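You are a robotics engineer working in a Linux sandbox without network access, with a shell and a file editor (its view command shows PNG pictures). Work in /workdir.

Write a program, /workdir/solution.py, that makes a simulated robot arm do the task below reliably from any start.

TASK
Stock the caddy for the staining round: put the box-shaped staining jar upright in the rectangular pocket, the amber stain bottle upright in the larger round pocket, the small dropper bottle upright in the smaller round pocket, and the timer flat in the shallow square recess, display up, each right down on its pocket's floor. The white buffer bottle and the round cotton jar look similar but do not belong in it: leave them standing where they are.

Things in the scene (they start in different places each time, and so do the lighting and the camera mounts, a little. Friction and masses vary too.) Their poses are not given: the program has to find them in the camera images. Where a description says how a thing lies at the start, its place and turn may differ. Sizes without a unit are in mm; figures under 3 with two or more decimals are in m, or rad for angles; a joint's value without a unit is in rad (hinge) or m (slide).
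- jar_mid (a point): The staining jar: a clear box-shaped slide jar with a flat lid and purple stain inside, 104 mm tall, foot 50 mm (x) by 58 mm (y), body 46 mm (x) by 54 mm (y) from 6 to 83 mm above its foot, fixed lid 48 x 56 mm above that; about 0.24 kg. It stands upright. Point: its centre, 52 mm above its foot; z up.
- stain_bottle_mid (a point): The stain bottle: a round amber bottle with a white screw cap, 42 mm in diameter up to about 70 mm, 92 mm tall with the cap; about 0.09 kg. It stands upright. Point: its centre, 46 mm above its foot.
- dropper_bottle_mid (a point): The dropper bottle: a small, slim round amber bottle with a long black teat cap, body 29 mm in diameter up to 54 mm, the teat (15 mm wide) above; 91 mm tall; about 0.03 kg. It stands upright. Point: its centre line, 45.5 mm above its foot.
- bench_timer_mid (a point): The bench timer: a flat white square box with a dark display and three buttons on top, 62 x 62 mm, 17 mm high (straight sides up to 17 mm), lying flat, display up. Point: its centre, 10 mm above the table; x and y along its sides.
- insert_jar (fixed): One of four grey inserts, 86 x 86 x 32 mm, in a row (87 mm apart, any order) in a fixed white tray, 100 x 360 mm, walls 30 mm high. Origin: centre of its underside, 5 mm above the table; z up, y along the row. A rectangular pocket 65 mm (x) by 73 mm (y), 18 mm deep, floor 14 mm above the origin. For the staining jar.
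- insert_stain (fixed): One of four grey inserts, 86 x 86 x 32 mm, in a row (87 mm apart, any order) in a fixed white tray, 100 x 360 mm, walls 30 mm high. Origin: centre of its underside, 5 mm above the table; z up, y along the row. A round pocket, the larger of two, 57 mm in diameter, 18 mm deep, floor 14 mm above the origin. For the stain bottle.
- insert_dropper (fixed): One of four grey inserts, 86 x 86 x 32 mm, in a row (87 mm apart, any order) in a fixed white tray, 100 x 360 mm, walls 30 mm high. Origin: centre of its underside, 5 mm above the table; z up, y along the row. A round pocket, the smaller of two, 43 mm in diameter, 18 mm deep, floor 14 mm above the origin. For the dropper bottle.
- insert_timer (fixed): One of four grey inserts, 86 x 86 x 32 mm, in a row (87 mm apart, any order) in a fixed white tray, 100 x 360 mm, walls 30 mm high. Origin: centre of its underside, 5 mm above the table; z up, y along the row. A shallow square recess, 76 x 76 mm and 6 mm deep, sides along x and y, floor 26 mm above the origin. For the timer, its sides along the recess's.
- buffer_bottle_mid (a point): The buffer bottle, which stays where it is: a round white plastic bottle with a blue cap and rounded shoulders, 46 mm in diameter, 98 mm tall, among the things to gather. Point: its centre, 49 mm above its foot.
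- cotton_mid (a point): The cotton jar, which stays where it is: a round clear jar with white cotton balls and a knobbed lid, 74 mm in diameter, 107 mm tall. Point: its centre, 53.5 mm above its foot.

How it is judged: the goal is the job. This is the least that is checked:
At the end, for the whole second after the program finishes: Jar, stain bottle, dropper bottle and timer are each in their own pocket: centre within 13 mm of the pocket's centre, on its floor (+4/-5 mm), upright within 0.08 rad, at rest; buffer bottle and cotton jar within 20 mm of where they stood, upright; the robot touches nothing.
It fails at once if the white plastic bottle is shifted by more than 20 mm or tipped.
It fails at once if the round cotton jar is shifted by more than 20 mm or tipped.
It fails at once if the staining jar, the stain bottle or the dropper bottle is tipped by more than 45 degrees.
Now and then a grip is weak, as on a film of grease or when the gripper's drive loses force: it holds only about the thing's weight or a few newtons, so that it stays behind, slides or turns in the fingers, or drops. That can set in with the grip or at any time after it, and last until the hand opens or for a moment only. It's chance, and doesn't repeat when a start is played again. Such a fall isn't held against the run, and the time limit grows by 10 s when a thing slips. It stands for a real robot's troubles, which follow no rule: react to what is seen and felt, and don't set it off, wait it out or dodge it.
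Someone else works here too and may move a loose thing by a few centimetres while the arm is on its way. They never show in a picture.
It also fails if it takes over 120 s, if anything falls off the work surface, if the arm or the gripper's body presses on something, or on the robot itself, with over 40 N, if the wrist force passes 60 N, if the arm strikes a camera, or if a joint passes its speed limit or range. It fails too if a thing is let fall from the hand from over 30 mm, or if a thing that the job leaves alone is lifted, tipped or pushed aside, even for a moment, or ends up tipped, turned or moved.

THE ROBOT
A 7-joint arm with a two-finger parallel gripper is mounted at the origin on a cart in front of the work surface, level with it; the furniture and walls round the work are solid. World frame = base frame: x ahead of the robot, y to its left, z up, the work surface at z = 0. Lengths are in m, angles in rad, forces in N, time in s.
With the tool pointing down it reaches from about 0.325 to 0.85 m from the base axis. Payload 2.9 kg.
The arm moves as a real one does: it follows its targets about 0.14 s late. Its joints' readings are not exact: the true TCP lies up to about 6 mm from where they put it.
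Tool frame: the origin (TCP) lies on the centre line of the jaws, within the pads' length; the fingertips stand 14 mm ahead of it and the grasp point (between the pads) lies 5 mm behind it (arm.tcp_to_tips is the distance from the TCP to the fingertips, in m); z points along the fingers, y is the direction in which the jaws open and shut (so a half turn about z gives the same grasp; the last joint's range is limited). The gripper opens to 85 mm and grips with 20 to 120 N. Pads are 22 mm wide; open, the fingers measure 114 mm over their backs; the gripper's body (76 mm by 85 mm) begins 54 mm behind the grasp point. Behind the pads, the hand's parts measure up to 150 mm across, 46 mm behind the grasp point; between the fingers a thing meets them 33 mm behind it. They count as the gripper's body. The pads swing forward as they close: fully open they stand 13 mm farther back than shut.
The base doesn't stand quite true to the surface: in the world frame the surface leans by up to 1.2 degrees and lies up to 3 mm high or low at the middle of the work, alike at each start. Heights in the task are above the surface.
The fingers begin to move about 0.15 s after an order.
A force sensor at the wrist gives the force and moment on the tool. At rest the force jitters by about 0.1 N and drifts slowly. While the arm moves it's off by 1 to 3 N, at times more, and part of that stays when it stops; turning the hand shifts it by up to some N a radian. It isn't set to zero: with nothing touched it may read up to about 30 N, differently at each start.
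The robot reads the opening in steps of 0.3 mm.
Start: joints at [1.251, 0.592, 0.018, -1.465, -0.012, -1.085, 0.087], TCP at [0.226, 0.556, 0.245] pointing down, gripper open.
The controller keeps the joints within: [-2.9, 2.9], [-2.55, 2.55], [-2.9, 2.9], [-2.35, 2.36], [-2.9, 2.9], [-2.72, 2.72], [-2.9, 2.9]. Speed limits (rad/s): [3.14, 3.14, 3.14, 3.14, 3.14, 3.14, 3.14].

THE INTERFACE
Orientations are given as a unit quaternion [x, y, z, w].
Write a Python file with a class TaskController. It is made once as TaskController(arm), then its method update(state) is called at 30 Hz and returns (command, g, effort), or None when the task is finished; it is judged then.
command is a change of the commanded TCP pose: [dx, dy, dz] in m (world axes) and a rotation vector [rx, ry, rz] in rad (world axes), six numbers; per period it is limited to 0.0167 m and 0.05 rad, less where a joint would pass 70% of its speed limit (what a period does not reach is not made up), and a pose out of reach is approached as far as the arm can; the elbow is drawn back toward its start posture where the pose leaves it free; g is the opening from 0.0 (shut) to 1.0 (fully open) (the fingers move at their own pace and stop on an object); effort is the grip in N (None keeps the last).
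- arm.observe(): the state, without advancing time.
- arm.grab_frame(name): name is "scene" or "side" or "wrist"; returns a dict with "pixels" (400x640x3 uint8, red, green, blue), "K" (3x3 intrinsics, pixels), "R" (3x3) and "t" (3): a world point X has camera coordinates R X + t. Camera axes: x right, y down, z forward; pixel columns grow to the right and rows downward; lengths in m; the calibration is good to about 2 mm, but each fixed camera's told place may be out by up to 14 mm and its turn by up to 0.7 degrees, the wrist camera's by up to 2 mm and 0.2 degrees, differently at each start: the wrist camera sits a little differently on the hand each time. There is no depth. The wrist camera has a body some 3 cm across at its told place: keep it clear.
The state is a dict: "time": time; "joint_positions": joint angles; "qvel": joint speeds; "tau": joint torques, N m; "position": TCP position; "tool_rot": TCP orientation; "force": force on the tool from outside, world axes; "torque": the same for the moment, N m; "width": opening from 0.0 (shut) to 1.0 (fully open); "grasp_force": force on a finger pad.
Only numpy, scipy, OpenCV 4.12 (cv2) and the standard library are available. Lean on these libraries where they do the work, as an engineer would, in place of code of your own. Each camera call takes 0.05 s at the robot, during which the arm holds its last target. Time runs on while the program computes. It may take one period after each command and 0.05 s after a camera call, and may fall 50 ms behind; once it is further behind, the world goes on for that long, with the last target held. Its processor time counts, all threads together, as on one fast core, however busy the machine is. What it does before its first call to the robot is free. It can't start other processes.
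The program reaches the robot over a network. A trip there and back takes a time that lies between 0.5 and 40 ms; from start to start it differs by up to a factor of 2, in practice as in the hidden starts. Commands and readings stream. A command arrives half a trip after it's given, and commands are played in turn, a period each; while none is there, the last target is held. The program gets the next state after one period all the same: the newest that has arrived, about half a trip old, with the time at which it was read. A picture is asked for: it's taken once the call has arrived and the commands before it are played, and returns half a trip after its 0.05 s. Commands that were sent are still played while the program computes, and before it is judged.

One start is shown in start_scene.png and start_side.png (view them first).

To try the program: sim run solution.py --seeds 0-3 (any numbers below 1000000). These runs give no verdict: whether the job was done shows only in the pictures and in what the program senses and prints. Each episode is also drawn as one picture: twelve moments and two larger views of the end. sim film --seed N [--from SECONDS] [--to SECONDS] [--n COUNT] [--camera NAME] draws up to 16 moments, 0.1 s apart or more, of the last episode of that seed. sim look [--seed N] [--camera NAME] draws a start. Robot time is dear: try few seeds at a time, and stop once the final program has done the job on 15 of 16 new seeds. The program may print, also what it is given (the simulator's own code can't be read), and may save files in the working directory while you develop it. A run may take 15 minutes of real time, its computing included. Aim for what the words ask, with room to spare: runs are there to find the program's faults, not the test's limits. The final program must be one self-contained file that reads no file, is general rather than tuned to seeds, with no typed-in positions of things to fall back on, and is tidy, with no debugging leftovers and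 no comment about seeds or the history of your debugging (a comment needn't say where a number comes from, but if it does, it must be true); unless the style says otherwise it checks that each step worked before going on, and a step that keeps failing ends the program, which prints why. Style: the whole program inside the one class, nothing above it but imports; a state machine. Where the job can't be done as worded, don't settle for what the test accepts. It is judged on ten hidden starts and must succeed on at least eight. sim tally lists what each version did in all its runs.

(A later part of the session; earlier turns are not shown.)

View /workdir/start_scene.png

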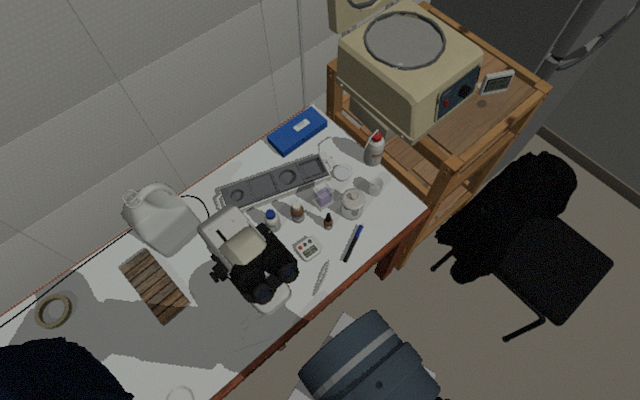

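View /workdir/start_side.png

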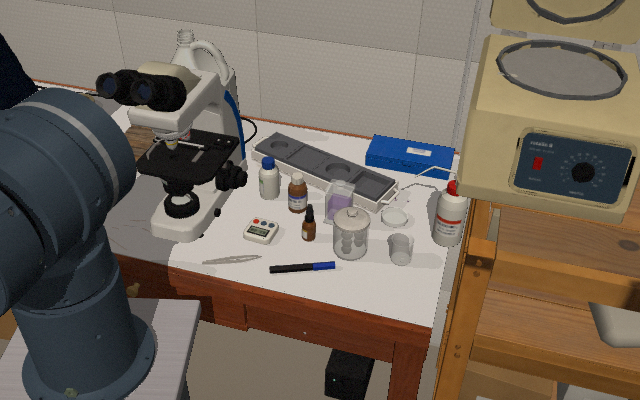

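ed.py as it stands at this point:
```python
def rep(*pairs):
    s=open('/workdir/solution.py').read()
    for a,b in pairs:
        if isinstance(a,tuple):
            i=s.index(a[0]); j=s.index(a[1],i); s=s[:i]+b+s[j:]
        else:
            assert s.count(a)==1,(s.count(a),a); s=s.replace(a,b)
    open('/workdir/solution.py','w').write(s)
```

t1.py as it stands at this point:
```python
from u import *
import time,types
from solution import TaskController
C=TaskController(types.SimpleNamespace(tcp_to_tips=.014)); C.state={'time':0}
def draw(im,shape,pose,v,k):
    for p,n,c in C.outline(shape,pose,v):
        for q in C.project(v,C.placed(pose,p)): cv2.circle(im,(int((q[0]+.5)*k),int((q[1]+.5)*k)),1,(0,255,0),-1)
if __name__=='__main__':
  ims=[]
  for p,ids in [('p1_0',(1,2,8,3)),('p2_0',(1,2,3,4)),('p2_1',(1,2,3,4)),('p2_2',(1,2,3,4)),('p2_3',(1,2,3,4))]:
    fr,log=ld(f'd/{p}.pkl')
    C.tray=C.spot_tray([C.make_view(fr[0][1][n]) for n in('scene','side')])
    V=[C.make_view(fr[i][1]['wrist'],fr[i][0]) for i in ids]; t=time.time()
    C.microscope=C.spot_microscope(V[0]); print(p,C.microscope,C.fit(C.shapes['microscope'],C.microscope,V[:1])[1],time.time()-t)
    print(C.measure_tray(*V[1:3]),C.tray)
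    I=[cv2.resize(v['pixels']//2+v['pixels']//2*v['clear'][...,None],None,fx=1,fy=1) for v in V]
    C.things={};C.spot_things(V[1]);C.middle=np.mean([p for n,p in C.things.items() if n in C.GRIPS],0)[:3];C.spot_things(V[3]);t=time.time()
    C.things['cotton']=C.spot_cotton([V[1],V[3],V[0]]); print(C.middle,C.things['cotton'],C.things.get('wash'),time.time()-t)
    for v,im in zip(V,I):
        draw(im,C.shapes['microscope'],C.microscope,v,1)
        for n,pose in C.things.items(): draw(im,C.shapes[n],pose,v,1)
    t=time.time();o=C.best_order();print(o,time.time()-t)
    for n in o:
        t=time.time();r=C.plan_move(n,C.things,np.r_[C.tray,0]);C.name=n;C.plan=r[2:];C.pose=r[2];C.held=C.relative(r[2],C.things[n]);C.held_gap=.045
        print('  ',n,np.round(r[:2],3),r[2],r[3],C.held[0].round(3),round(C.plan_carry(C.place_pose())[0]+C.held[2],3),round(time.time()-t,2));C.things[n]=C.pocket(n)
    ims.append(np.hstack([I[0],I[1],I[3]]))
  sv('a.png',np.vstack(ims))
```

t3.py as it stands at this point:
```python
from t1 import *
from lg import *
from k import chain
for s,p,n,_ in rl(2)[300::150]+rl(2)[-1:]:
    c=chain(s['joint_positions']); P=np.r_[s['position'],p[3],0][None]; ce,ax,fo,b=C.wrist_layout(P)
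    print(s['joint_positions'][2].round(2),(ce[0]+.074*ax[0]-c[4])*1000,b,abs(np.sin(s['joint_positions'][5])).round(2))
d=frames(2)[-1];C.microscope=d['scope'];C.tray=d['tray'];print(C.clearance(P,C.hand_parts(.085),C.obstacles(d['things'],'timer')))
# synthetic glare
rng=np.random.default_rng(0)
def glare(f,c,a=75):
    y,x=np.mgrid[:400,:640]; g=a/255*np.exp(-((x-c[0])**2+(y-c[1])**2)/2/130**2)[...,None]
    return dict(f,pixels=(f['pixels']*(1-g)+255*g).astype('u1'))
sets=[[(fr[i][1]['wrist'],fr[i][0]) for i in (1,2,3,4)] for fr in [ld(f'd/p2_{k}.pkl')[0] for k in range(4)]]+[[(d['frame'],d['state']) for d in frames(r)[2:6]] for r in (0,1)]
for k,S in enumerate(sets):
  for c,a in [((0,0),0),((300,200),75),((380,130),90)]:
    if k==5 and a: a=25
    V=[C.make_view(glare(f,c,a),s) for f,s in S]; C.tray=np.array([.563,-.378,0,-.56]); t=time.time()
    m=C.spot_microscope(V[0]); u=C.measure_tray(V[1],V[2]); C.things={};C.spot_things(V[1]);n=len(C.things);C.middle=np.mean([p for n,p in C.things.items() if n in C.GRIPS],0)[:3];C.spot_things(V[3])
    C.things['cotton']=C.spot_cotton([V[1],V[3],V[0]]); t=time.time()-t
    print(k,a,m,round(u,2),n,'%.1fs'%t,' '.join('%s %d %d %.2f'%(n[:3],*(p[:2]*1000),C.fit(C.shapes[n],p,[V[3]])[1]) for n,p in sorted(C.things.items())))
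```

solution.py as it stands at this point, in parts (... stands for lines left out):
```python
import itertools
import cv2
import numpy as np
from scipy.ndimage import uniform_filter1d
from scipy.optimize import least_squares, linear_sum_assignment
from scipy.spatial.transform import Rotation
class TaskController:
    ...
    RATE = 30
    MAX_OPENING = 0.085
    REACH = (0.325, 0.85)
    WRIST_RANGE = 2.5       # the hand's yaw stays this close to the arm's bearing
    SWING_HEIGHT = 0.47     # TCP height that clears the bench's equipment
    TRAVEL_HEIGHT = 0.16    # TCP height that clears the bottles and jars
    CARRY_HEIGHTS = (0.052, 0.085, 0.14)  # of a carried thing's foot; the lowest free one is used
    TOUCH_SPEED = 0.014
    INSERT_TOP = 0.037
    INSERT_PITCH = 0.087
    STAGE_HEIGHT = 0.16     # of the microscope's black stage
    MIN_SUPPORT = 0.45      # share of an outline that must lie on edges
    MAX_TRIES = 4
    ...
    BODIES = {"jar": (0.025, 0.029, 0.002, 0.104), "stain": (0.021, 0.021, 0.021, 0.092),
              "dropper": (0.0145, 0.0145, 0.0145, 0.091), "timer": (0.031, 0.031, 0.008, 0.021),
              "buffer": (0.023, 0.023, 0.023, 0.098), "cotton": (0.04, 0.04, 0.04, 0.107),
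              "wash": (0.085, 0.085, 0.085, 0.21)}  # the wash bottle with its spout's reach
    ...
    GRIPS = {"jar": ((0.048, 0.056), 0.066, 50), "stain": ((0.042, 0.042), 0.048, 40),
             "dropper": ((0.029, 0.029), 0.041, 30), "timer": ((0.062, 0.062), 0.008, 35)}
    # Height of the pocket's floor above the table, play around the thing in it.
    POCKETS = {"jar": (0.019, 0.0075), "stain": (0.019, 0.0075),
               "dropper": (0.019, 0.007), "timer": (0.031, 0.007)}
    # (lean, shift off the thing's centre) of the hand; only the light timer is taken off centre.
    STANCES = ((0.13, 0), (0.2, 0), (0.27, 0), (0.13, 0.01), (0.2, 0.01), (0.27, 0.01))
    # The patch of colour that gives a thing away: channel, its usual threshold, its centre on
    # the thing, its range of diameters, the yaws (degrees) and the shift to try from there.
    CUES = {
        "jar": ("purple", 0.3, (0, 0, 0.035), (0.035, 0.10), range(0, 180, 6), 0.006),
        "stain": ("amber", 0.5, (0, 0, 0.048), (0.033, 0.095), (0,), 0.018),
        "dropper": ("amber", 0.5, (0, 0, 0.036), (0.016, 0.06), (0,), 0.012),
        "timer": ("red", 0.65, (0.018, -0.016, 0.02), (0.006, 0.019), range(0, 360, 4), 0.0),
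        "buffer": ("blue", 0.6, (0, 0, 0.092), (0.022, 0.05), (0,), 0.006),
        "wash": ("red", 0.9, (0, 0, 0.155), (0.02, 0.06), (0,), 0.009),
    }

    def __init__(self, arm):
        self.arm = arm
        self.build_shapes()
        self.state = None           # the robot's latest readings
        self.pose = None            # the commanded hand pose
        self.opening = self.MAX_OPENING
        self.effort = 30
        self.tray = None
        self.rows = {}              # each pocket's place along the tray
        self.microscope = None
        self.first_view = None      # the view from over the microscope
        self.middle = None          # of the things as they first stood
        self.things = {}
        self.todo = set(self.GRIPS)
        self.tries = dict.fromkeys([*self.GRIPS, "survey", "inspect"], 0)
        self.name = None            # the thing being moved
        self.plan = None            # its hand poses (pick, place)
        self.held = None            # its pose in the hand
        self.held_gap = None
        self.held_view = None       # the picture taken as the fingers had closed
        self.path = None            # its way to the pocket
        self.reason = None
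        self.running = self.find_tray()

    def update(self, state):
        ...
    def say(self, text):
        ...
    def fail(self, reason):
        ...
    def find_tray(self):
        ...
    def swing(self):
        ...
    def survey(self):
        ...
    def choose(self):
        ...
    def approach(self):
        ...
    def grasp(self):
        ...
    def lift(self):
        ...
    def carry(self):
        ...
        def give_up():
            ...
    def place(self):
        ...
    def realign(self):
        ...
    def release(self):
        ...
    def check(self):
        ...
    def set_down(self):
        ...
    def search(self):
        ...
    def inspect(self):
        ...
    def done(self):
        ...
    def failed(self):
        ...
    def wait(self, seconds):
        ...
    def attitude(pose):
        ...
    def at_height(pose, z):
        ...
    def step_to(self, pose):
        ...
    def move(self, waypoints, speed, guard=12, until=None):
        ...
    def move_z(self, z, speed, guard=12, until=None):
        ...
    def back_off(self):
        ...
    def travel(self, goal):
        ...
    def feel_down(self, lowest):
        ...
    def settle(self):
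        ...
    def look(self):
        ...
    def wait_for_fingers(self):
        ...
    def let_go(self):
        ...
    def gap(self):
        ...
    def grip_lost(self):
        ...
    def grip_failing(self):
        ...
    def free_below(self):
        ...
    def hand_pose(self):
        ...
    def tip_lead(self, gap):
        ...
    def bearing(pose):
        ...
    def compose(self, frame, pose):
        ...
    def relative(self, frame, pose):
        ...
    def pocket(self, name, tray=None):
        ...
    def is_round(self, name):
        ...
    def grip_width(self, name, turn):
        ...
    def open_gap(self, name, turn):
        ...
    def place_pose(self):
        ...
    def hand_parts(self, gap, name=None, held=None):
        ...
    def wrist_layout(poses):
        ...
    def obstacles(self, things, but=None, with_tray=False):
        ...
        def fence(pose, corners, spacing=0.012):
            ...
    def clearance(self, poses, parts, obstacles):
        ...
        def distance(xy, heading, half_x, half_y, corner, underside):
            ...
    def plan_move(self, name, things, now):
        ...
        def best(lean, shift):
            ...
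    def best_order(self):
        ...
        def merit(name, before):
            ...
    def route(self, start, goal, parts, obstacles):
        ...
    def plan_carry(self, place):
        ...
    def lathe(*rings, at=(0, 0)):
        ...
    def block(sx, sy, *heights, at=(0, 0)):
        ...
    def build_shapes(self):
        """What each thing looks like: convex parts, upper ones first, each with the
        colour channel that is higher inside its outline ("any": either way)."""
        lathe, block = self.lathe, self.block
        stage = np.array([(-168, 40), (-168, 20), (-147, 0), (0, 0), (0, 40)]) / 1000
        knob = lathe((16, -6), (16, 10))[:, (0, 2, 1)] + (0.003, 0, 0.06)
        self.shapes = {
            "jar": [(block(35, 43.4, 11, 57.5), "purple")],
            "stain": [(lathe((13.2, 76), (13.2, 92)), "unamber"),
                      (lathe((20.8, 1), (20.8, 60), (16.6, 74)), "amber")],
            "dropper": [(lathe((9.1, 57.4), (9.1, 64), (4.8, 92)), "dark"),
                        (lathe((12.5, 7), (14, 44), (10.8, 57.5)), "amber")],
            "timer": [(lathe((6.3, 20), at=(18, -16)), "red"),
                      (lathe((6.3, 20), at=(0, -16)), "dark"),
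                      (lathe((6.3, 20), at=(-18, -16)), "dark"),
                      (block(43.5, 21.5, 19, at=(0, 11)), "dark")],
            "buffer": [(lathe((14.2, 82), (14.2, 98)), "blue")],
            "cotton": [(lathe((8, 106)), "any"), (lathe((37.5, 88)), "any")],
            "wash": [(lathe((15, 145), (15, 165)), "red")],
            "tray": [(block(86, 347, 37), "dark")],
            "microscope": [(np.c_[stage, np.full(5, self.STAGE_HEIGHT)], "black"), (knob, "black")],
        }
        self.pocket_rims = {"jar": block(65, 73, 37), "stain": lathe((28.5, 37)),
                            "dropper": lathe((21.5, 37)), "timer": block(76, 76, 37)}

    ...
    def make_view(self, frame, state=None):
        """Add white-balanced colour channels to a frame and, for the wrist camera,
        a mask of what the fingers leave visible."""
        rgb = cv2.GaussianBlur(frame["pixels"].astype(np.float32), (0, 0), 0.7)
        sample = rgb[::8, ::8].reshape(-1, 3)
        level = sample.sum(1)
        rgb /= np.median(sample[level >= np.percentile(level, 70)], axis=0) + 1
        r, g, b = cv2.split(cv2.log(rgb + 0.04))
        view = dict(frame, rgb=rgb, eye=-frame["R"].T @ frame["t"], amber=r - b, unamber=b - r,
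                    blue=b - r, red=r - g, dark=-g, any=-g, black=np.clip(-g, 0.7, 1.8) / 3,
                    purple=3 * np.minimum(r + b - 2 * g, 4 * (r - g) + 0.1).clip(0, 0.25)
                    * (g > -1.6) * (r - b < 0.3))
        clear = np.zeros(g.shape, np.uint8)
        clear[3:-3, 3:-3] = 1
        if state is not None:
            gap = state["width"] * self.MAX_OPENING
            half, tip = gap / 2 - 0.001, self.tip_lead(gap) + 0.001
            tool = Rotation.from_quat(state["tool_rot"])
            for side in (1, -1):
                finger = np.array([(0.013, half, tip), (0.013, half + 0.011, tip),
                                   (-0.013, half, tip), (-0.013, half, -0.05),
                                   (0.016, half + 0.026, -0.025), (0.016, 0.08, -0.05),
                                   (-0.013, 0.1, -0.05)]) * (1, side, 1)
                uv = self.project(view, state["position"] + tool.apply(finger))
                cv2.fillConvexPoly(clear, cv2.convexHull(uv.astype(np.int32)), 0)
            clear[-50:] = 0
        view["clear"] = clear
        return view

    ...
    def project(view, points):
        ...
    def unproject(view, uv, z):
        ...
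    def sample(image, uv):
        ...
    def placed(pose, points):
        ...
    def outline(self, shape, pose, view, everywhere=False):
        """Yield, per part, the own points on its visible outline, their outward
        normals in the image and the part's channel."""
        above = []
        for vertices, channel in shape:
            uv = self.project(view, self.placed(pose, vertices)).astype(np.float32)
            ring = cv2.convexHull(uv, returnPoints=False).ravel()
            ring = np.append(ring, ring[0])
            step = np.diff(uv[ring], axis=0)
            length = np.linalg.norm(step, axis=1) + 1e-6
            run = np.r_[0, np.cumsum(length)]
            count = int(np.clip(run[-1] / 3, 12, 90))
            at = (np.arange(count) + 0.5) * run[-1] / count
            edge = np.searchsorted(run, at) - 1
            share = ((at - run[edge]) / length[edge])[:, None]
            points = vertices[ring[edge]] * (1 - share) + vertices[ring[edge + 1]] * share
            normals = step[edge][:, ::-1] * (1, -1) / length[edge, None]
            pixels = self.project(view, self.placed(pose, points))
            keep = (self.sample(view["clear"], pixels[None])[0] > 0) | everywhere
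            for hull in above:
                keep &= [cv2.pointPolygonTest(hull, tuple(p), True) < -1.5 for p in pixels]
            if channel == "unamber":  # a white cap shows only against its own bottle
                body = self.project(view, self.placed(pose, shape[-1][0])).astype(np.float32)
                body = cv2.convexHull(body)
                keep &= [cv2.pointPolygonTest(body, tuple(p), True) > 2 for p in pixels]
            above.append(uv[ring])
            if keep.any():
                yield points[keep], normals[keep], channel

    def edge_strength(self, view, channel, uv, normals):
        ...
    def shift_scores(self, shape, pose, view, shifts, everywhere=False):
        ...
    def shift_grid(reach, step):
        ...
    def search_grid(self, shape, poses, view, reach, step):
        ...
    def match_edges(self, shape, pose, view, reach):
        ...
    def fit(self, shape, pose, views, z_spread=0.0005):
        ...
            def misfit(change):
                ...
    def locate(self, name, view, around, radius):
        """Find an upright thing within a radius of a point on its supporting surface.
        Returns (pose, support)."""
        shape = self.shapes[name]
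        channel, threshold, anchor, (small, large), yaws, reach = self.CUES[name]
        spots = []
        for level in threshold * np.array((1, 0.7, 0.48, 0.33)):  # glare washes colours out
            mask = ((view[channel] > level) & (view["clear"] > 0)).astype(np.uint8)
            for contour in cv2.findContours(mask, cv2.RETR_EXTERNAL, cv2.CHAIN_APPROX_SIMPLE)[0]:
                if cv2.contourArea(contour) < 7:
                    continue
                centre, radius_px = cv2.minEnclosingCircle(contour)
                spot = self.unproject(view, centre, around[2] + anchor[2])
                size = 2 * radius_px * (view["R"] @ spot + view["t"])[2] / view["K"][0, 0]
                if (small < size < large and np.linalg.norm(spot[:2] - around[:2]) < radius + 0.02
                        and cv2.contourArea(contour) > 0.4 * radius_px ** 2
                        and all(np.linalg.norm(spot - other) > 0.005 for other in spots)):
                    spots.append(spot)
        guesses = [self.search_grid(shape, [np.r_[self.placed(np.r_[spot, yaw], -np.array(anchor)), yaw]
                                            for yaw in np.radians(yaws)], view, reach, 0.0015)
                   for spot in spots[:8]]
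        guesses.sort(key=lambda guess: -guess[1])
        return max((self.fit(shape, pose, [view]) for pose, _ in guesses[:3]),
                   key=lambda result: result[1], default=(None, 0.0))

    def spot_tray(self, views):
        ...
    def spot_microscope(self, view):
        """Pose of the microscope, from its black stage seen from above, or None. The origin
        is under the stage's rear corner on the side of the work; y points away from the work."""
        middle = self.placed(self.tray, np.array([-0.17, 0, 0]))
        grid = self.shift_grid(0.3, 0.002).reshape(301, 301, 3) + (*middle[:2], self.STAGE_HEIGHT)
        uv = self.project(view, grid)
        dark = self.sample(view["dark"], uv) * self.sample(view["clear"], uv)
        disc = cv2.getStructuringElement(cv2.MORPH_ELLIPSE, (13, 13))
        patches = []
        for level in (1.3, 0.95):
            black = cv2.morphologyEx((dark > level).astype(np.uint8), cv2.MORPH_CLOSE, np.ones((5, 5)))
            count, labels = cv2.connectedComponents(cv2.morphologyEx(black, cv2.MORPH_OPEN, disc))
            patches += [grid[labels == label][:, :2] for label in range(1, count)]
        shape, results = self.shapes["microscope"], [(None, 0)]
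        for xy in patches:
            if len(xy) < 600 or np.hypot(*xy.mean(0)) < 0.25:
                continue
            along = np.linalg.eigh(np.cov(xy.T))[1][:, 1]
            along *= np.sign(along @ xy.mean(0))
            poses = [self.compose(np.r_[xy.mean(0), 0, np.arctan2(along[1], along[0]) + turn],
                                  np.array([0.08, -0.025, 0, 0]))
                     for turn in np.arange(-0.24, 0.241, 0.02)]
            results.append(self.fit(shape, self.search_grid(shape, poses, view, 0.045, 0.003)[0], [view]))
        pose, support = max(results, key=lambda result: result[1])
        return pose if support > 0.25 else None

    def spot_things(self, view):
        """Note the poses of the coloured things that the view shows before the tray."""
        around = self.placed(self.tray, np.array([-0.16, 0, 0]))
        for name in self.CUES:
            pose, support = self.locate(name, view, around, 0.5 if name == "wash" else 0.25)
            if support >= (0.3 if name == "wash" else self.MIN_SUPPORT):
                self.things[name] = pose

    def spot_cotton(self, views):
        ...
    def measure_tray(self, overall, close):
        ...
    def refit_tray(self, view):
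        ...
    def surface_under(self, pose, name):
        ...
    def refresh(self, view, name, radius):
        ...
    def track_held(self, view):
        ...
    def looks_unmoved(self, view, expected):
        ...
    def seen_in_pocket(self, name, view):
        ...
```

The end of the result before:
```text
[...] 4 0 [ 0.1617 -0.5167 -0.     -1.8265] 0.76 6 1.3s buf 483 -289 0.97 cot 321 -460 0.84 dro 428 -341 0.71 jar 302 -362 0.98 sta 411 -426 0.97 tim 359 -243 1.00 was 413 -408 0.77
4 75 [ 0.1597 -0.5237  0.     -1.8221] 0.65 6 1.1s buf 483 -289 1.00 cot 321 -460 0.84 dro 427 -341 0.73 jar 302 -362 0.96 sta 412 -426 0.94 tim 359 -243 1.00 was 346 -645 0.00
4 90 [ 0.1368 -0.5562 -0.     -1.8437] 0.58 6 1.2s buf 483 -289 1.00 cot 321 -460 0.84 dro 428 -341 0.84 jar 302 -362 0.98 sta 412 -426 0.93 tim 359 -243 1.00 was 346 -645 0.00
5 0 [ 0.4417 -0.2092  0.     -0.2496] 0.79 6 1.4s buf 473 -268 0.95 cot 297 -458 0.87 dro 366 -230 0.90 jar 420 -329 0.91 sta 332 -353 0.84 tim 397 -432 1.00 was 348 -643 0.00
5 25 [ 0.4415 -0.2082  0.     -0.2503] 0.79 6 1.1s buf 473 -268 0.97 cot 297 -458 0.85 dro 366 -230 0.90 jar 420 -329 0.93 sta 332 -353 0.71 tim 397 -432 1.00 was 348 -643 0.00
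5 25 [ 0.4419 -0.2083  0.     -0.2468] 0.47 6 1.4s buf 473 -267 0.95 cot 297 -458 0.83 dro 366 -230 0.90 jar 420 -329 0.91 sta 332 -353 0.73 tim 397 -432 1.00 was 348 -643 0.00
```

```bash
cd /workdir; python3 - <<'E'
from ed import rep
rep(
(('    # The patch of colour','    def __init__'),'''    # The patch of colour that gives a thing away: channel, thresholds (glare washes colours
    # out), its centre on the thing, its range of diameters, yaws (degrees) and shift to try.
    CUES = {
        "jar": ("purple", (0.3, 0.2, 0.12), (0, 0, 0.035), (0.035, 0.10), range(0, 180, 6), 0.006),
        "stain": ("amber", (0.5, 0.35, 0.24, 0.16), (0, 0, 0.048), (0.033, 0.095), (0,), 0.018),
        "dropper": ("amber", (0.5, 0.35, 0.24, 0.16), (0, 0, 0.036), (0.016, 0.06), (0,), 0.012),
        "timer": ("red", (0.65, 0.45, 0.3), (0.018, -0.016, 0.02), (0.006, 0.019), range(0, 360, 4), 0),
        "buffer": ("blue", (0.6, 0.4, 0.27), (0, 0, 0.092), (0.022, 0.05), (0,), 0.006),
        "wash": ("red", (0.95, 0.75), (0, 0, 0.155), (0.02, 0.06), (0,), 0.009),
    }

'''),
('channel, threshold, anchor','channel, thresholds, anchor'),
('for level in threshold * np.array((1, 0.7, 0.48, 0.33)):  # glare washes colours out','for level in thresholds:'),
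('''"microscope": [(np.c_[stage''','''"microscope": [(block(260, 100, 160, at=(-80, 83)), None),
                           (np.c_[stage'''),
('''(\"any\": either way)."""''','''("any": either way; None: the part
        only hides what is below it)."""'''),
('''            step = np.diff(uv[ring], axis=0)
''','''            above.append(uv[ring])
            if channel is None:
                continue
            step = np.diff(uv[ring], axis=0)
'''),
('for hull in above:','for hull in above[:-1]:'),
('''            above.append(uv[ring])
            if keep.any''','''            if keep.any'''),
('black=np.clip(-g, 0.7, 1.8) / 3','black=np.clip(-g, 0.5, 1.8) / 3'),
(('        middle = self.placed(self.tray, np.array([-0.17','    def spot_things'),'''        shape, shifts = self.shapes["microscope"], self.shift_grid(0.1, 0.003)
        surface = np.array([(x, y, self.STAGE_HEIGHT) for x in np.linspace(-0.145, -0.005, 8)
                            for y in (0.006, 0.025)])
        best = (-1, None)
        for turn in np.arange(-0.4, 0.41, 0.025):
            pose = np.r_[self.pose[:2], 0, self.pose[3] + turn]
            uv = self.project(view, self.placed(pose, surface) + shifts[:, None])
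            blackness = (self.sample(view["dark"], uv).clip(0, 1.4) * self.sample(view["clear"], uv)).mean(1)
            darkest = shifts[np.argsort(blackness)[-400:]]
            scores = np.sort(blackness)[-400:] * self.shift_scores(shape, pose, view, darkest, everywhere=True)
            if scores.max() > best[0]:
                best = (scores.max(), pose + np.r_[darkest[scores.argmax()], 0])
        pose, support = self.fit(shape, best[1], [view])
        return pose if support > 0.4 else None

'''))
for f,a,b in [('t1.py','    C.microscope=C.spot','    C.pose=np.r_[fr[1][0]["position"],-.45,0];C.microscope=C.spot'),('t3.py','    m=C.spot_microscope(V[0]);','    C.pose=np.r_[S[0][1]["position"],-.45,0];m=C.spot_microscope(V[0]); print(m is not None and C.fit(C.shapes["microscope"],m,V[:1])[1].round(2),end=" ");')]:
    s=open(f).read();open(f,'w').write(s.replace(a,b))
E
OMP_NUM_THREADS=1 python3 t1.py;OMP_NUM_THREADS=1 python3 t3.py | tail -18
```

```text
p1_0 [ 0.4465 -0.2128  0.     -0.2482] 0.6666666666666666 0.19772982597351074
0.7748344370860927 [ 0.5637 -0.3851 -0.0022 -0.6121]
[ 0.374  -0.3436 -0.0022] [ 0.3207 -0.4592 -0.0022 -0.0035] [ 0.3468 -0.6454 -0.0021  0.0009] 0.44585466384887695
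('stain', 'timer', 'dropper', 'jar') 0.5389575958251953
   stain [0.017 0.024] [ 0.4105 -0.4264  0.0574  0.4351  0.    ] [ 0.6387 -0.2783  0.0765  0.1733  0.    ] 0.0 0.05 0.01
   timer [0.01  0.004] [ 0.3616 -0.2532  0.0154 -1.2536  0.27  ] [ 0.4945 -0.4837  0.0464  0.9587  0.27  ] -0.01 0.138 0.31
   dropper [0.014 0.024] [ 0.4278 -0.3428  0.0519 -1.6593  0.    ] [ 0.5387 -0.4207  0.0709 -1.6593  0.    ] 0.0 0.05 0.01
   jar [0.01  0.017] [ 0.3011 -0.363   0.0731 -1.8153  0.    ] [ 0.5887 -0.3495  0.0921 -0.6121  0.    ] 0.0 0.138 0.29
p2_0 [ 0.4457 -0.2127  0.     -0.252 ] 0.5652173913043478 0.18795466423034668
0.7156862745098039 [ 0.5635 -0.3847 -0.0014 -0.557 ]
[ 0.4077 -0.3466 -0.0014] [ 0.2822 -0.4668 -0.0013 -0.0035] [ 0.3467 -0.649  -0.0014 -0.0164] 0.45421481132507324
('stain', 'timer', 'dropper', 'jar') 0.40531396865844727
   stain [0.023 0.027] [ 0.3864 -0.4485  0.0582 -0.0334  0.    ] [ 0.6325 -0.2739  0.0772 -0.0334  0.    ] 0.0 0.051 0.01
   timer [0.013 0.016] [ 0.5077 -0.2741  0.0154 -0.6906  0.13  ] [ 0.503  -0.5008  0.0464 -0.557   0.13  ] -0.01 0.051 0.03
   dropper [0.022 0.024] [ 0.4231 -0.3157  0.0527 -0.2952  0.    ] [ 0.5865 -0.3478  0.0716  1.0138  0.    ] 0.0 0.051 0.01
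   jar [0.034 0.027] [ 0.327  -0.3489  0.0754 -1.6253  0.    ] [ 0.5406 -0.4216  0.0943 -2.1278  0.    ] 0.0 0.051 0.01
p2_1 [ 0.4463 -0.2126  0.     -0.2572] 0.5797101449275363 0.1913161277770996
0.7114754098360656 [ 0.5587 -0.3662 -0.     -0.5012]
[ 0.356  -0.3523 -0.    ] [ 0.1565 -0.5597  0.      0.0017] [ 0.3474 -0.6469 -0.     -0.0118] 0.4557301998138428
('dropper', 'jar', 'stain', 'timer') 0.4731864929199219
   dropper [0.012 0.021] [ 0.4369 -0.2647  0.054  -1.5484  0.    ] [ 0.6214 -0.2518  0.073  -0.763   0.    ] 0.0 0.052 0.03
   jar [0.04  0.027] [ 0.3579 -0.458   0.0767  1.1287  0.    ] [ 0.5796 -0.3281  0.0957  1.0696  0.    ] 0.0 0.052 0.05
   stain [0.028 0.022] [ 0.3271 -0.2934  0.0607 -1.0248  0.2   ] [ 0.496  -0.4807  0.0797 -1.0248  0.2   ] 0.0 0.052 0.14
   timer [0.02  0.023] [ 0.3067 -0.3886  0.0159 -0.0092  0.    ] [ 0.5378 -0.4044  0.0469  1.0696  0.    ] 0.0 0.14 0.29
p2_2 [ 0.4454 -0.2104  0.     -0.2523] 0.5942028985507246 0.20241856575012207
0.827922077922078 [ 0.5741 -0.3848 -0.0012 -0.5903]
[ 0.3722 -0.3528 -0.0012] [ 0.2923 -0.4608 -0.0011 -0.0025] [ 0.3481 -0.6457 -0.0012 -0.0088] 0.4809098243713379
('dropper', 'stain', 'jar', 'timer') 0.4876668453216553
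   dropper [0.018 0.018] [ 0.3329 -0.2654  0.054  -1.6375  0.2   ] [ 0.6468 -0.2764  0.073  -2.1611  0.2   ] 0.0 0.139 0.3
   stain [0.032 0.028] [ 0.4428 -0.348   0.0584 -2.1611  0.    ] [ 0.5015 -0.4932  0.0775 -2.1611  0.    ] 0.0 0.051 0.01
   jar [0.028 0.027] [ 0.3232 -0.3676  0.0756 -1.7406  0.    ] [ 0.5983 -0.3486  0.0946 -2.1611  0.    ] 0.0 0.051 0.01
   timer [0.019 0.021] [ 0.3921 -0.4248  0.0148 -0.1497  0.    ] [ 0.5499 -0.4209  0.0458  0.9805  0.    ] 0.0 0.051 0.05
p2_3 [ 0.4437 -0.2129  0.     -0.2521] 0.5652173913043478 0.18828296661376953
0.7442622950819672 [ 0.5534 -0.3802  0.     -0.6122]
[ 0.3637 -0.3293  0.    ] [ 0.1773 -0.5564  0.     -0.0011] [ 0.3455 -0.6481  0.     -0.0107] 0.4485495090484619
('dropper', 'timer', 'jar', 'stain') 0.36449670791625977
   dropper [0.015 0.025] [ 0.4121 -0.3173  0.0541 -0.3504  0.    ] [ 0.4785 -0.487   0.0731 -0.3504  0.    ] 0.0 0.052 0.02
   timer [0.017 0.025] [ 0.3078 -0.3307  0.016  -0.3595  0.    ] [ 0.6284 -0.2734  0.0469 -0.6122  0.    ] 0.0 0.14 0.29
   jar [0.025 0.026] [ 0.3627 -0.4218  0.0768 -0.6356  0.    ] [ 0.5784 -0.3446  0.0957 -2.1829  0.    ] 0.0 0.052 0.01
   stain [0.016 0.015] [ 0.3766 -0.2415  0.0608 -1.9211  0.2   ] [ 0.5285 -0.4158  0.0798 -1.9211  0.2   ] 0.0 0.052 0.05
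0.57 0 0 [ 0.4457 -0.2127  0.     -0.252 ] 0.7 6 1.0s buf 353 -260 1.00 cot 282 -466 0.88 dro 423 -315 0.69 jar 327 -348 0.88 sta 386 -448 0.68 tim 500 -267 1.00 was 346 -648 0.00
0.52 0 75 [ 0.4457 -0.2114  0.     -0.2537] 0.67 6 1.1s buf 353 -260 1.00 cot 282 -466 0.86 dro 423 -315 0.84 jar 327 -348 0.90 sta 386 -447 0.77 tim 500 -267 1.00 was 346 -648 0.00
0.41 0 90 [ 0.3962 -0.1986  0.     -0.2499] 0.7 6 1.1s buf 353 -260 0.97 cot 282 -466 0.86 dro 423 -315 0.88 jar 326 -348 0.98 sta 387 -446 0.74 tim 500 -267 1.00 was 346 -648 0.00
0.58 1 0 [ 0.4463 -0.2126  0.     -0.2572] 0.7 6 1.3s buf 418 -356 1.00 cot 156 -559 1.00 dro 436 -264 0.87 jar 357 -458 0.98 sta 327 -293 0.86 tim 306 -388 1.00 was 347 -646 0.00
0.55 1 75 [ 0.4463 -0.2114 -0.     -0.2593] 0.7 6 1.0s buf 418 -356 1.00 cot 156 -559 1.00 dro 436 -264 0.77 jar 357 -458 0.97 sta 327 -293 0.83 tim 306 -388 1.00 was 347 -647 0.00
0.54 1 90 [ 0.4415 -0.2098  0.     -0.2502] 0.64 6 1.1s buf 418 -356 1.00 cot 156 -559 1.00 dro 436 -264 0.75 jar 357 -457 0.97 sta 327 -293 0.84 tim 306 -388 1.00 was 347 -646 0.00
0.59 2 0 [ 0.4454 -0.2104  0.     -0.2523] 0.83 6 1.2s buf 471 -255 1.00 cot 292 -460 0.73 dro 332 -265 0.84 jar 323 -367 0.98 sta 442 -347 0.84 tim 392 -424 1.00 was 349 -643 0.00
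0.52 2 75 [ 0.446  -0.2091  0.     -0.2532] 0.76 6 1.1s buf 471 -255 1.00 cot 292 -460 0.74 dro 332 -265 0.72 jar 323 -367 0.98 sta 443 -347 0.96 tim 392 -424 1.00 was 348 -645 0.00
0.59 2 90 [ 0.4416 -0.2079  0.     -0.2483] 0.79 6 1.2s buf 471 -255 1.00 cot 292 -460 0.71 dro 332 -265 0.72 jar 323 -367 0.98 sta 443 -347 0.95 tim 392 -424 1.00 was 349 -643 0.00
0.57 3 0 [ 0.4437 -0.2129  0.     -0.2521] 0.74 6 1.4s buf 493 -280 1.00 cot 177 -556 0.93 dro 412 -317 0.77 jar 362 -421 0.85 sta 376 -241 0.87 tim 307 -330 1.00 was 345 -648 0.00
0.61 3 75 [ 0.4386 -0.2103  0.     -0.2532] 0.74 6 1.0s buf 493 -280 1.00 cot 177 -556 0.93 dro 412 -316 0.90 jar 362 -421 0.90 sta 376 -241 0.82 tim 307 -330 1.00 was 345 -647 0.00
0.61 3 90 [ 0.4389 -0.2102 -0.     -0.2472] 0.75 6 1.1s buf 493 -280 1.00 cot 177 -556 0.93 dro 412 -316 0.85 jar 362 -421 0.95 sta 376 -241 0.90 tim 307 -330 1.00 was 345 -648 0.00
0.59 4 0 [ 0.4447 -0.2117  0.     -0.2557] 0.76 6 1.0s buf 483 -289 0.97 cot 321 -460 0.84 dro 428 -341 0.71 jar 302 -362 0.98 sta 411 -426 0.97 tim 359 -243 1.00 was 345 -645 0.00
0.55 4 75 [ 0.4453 -0.2103  0.     -0.2554] 0.65 6 1.1s buf 483 -289 1.00 cot 321 -460 0.84 dro 427 -341 0.73 jar 302 -362 0.96 sta 412 -426 0.94 tim 359 -243 1.00 was 346 -645 0.00
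0.55 4 90 [ 0.4404 -0.2089  0.     -0.2515] 0.58 6 1.1s buf 483 -289 1.00 cot 321 -460 0.82 dro 428 -341 0.84 jar 302 -362 0.98 sta 412 -426 0.93 tim 359 -243 1.00 was 346 -645 0.00
0.59 5 0 [ 0.4457 -0.2108  0.     -0.2544] 0.79 6 1.2s buf 473 -268 0.95 cot 297 -458 0.87 dro 366 -230 0.90 jar 420 -329 0.91 sta 332 -353 0.84 tim 397 -432 1.00 was 348 -643 0.00
0.58 5 25 [ 0.4413 -0.209   0.     -0.2503] 0.79 6 1.2s buf 473 -268 0.97 cot 297 -458 0.84 dro 366 -230 0.90 jar 420 -329 0.93 sta 332 -353 0.71 tim 397 -432 1.00 was 348 -643 0.00
0.61 5 25 [ 0.4457 -0.2104  0.     -0.2517] 0.47 6 1.2s buf 473 -267 0.95 cot 297 -459 0.90 dro 366 -230 0.90 jar 420 -329 0.91 sta 332 -353 0.73 tim 397 -432 1.00 was 348 -643 0.00
```

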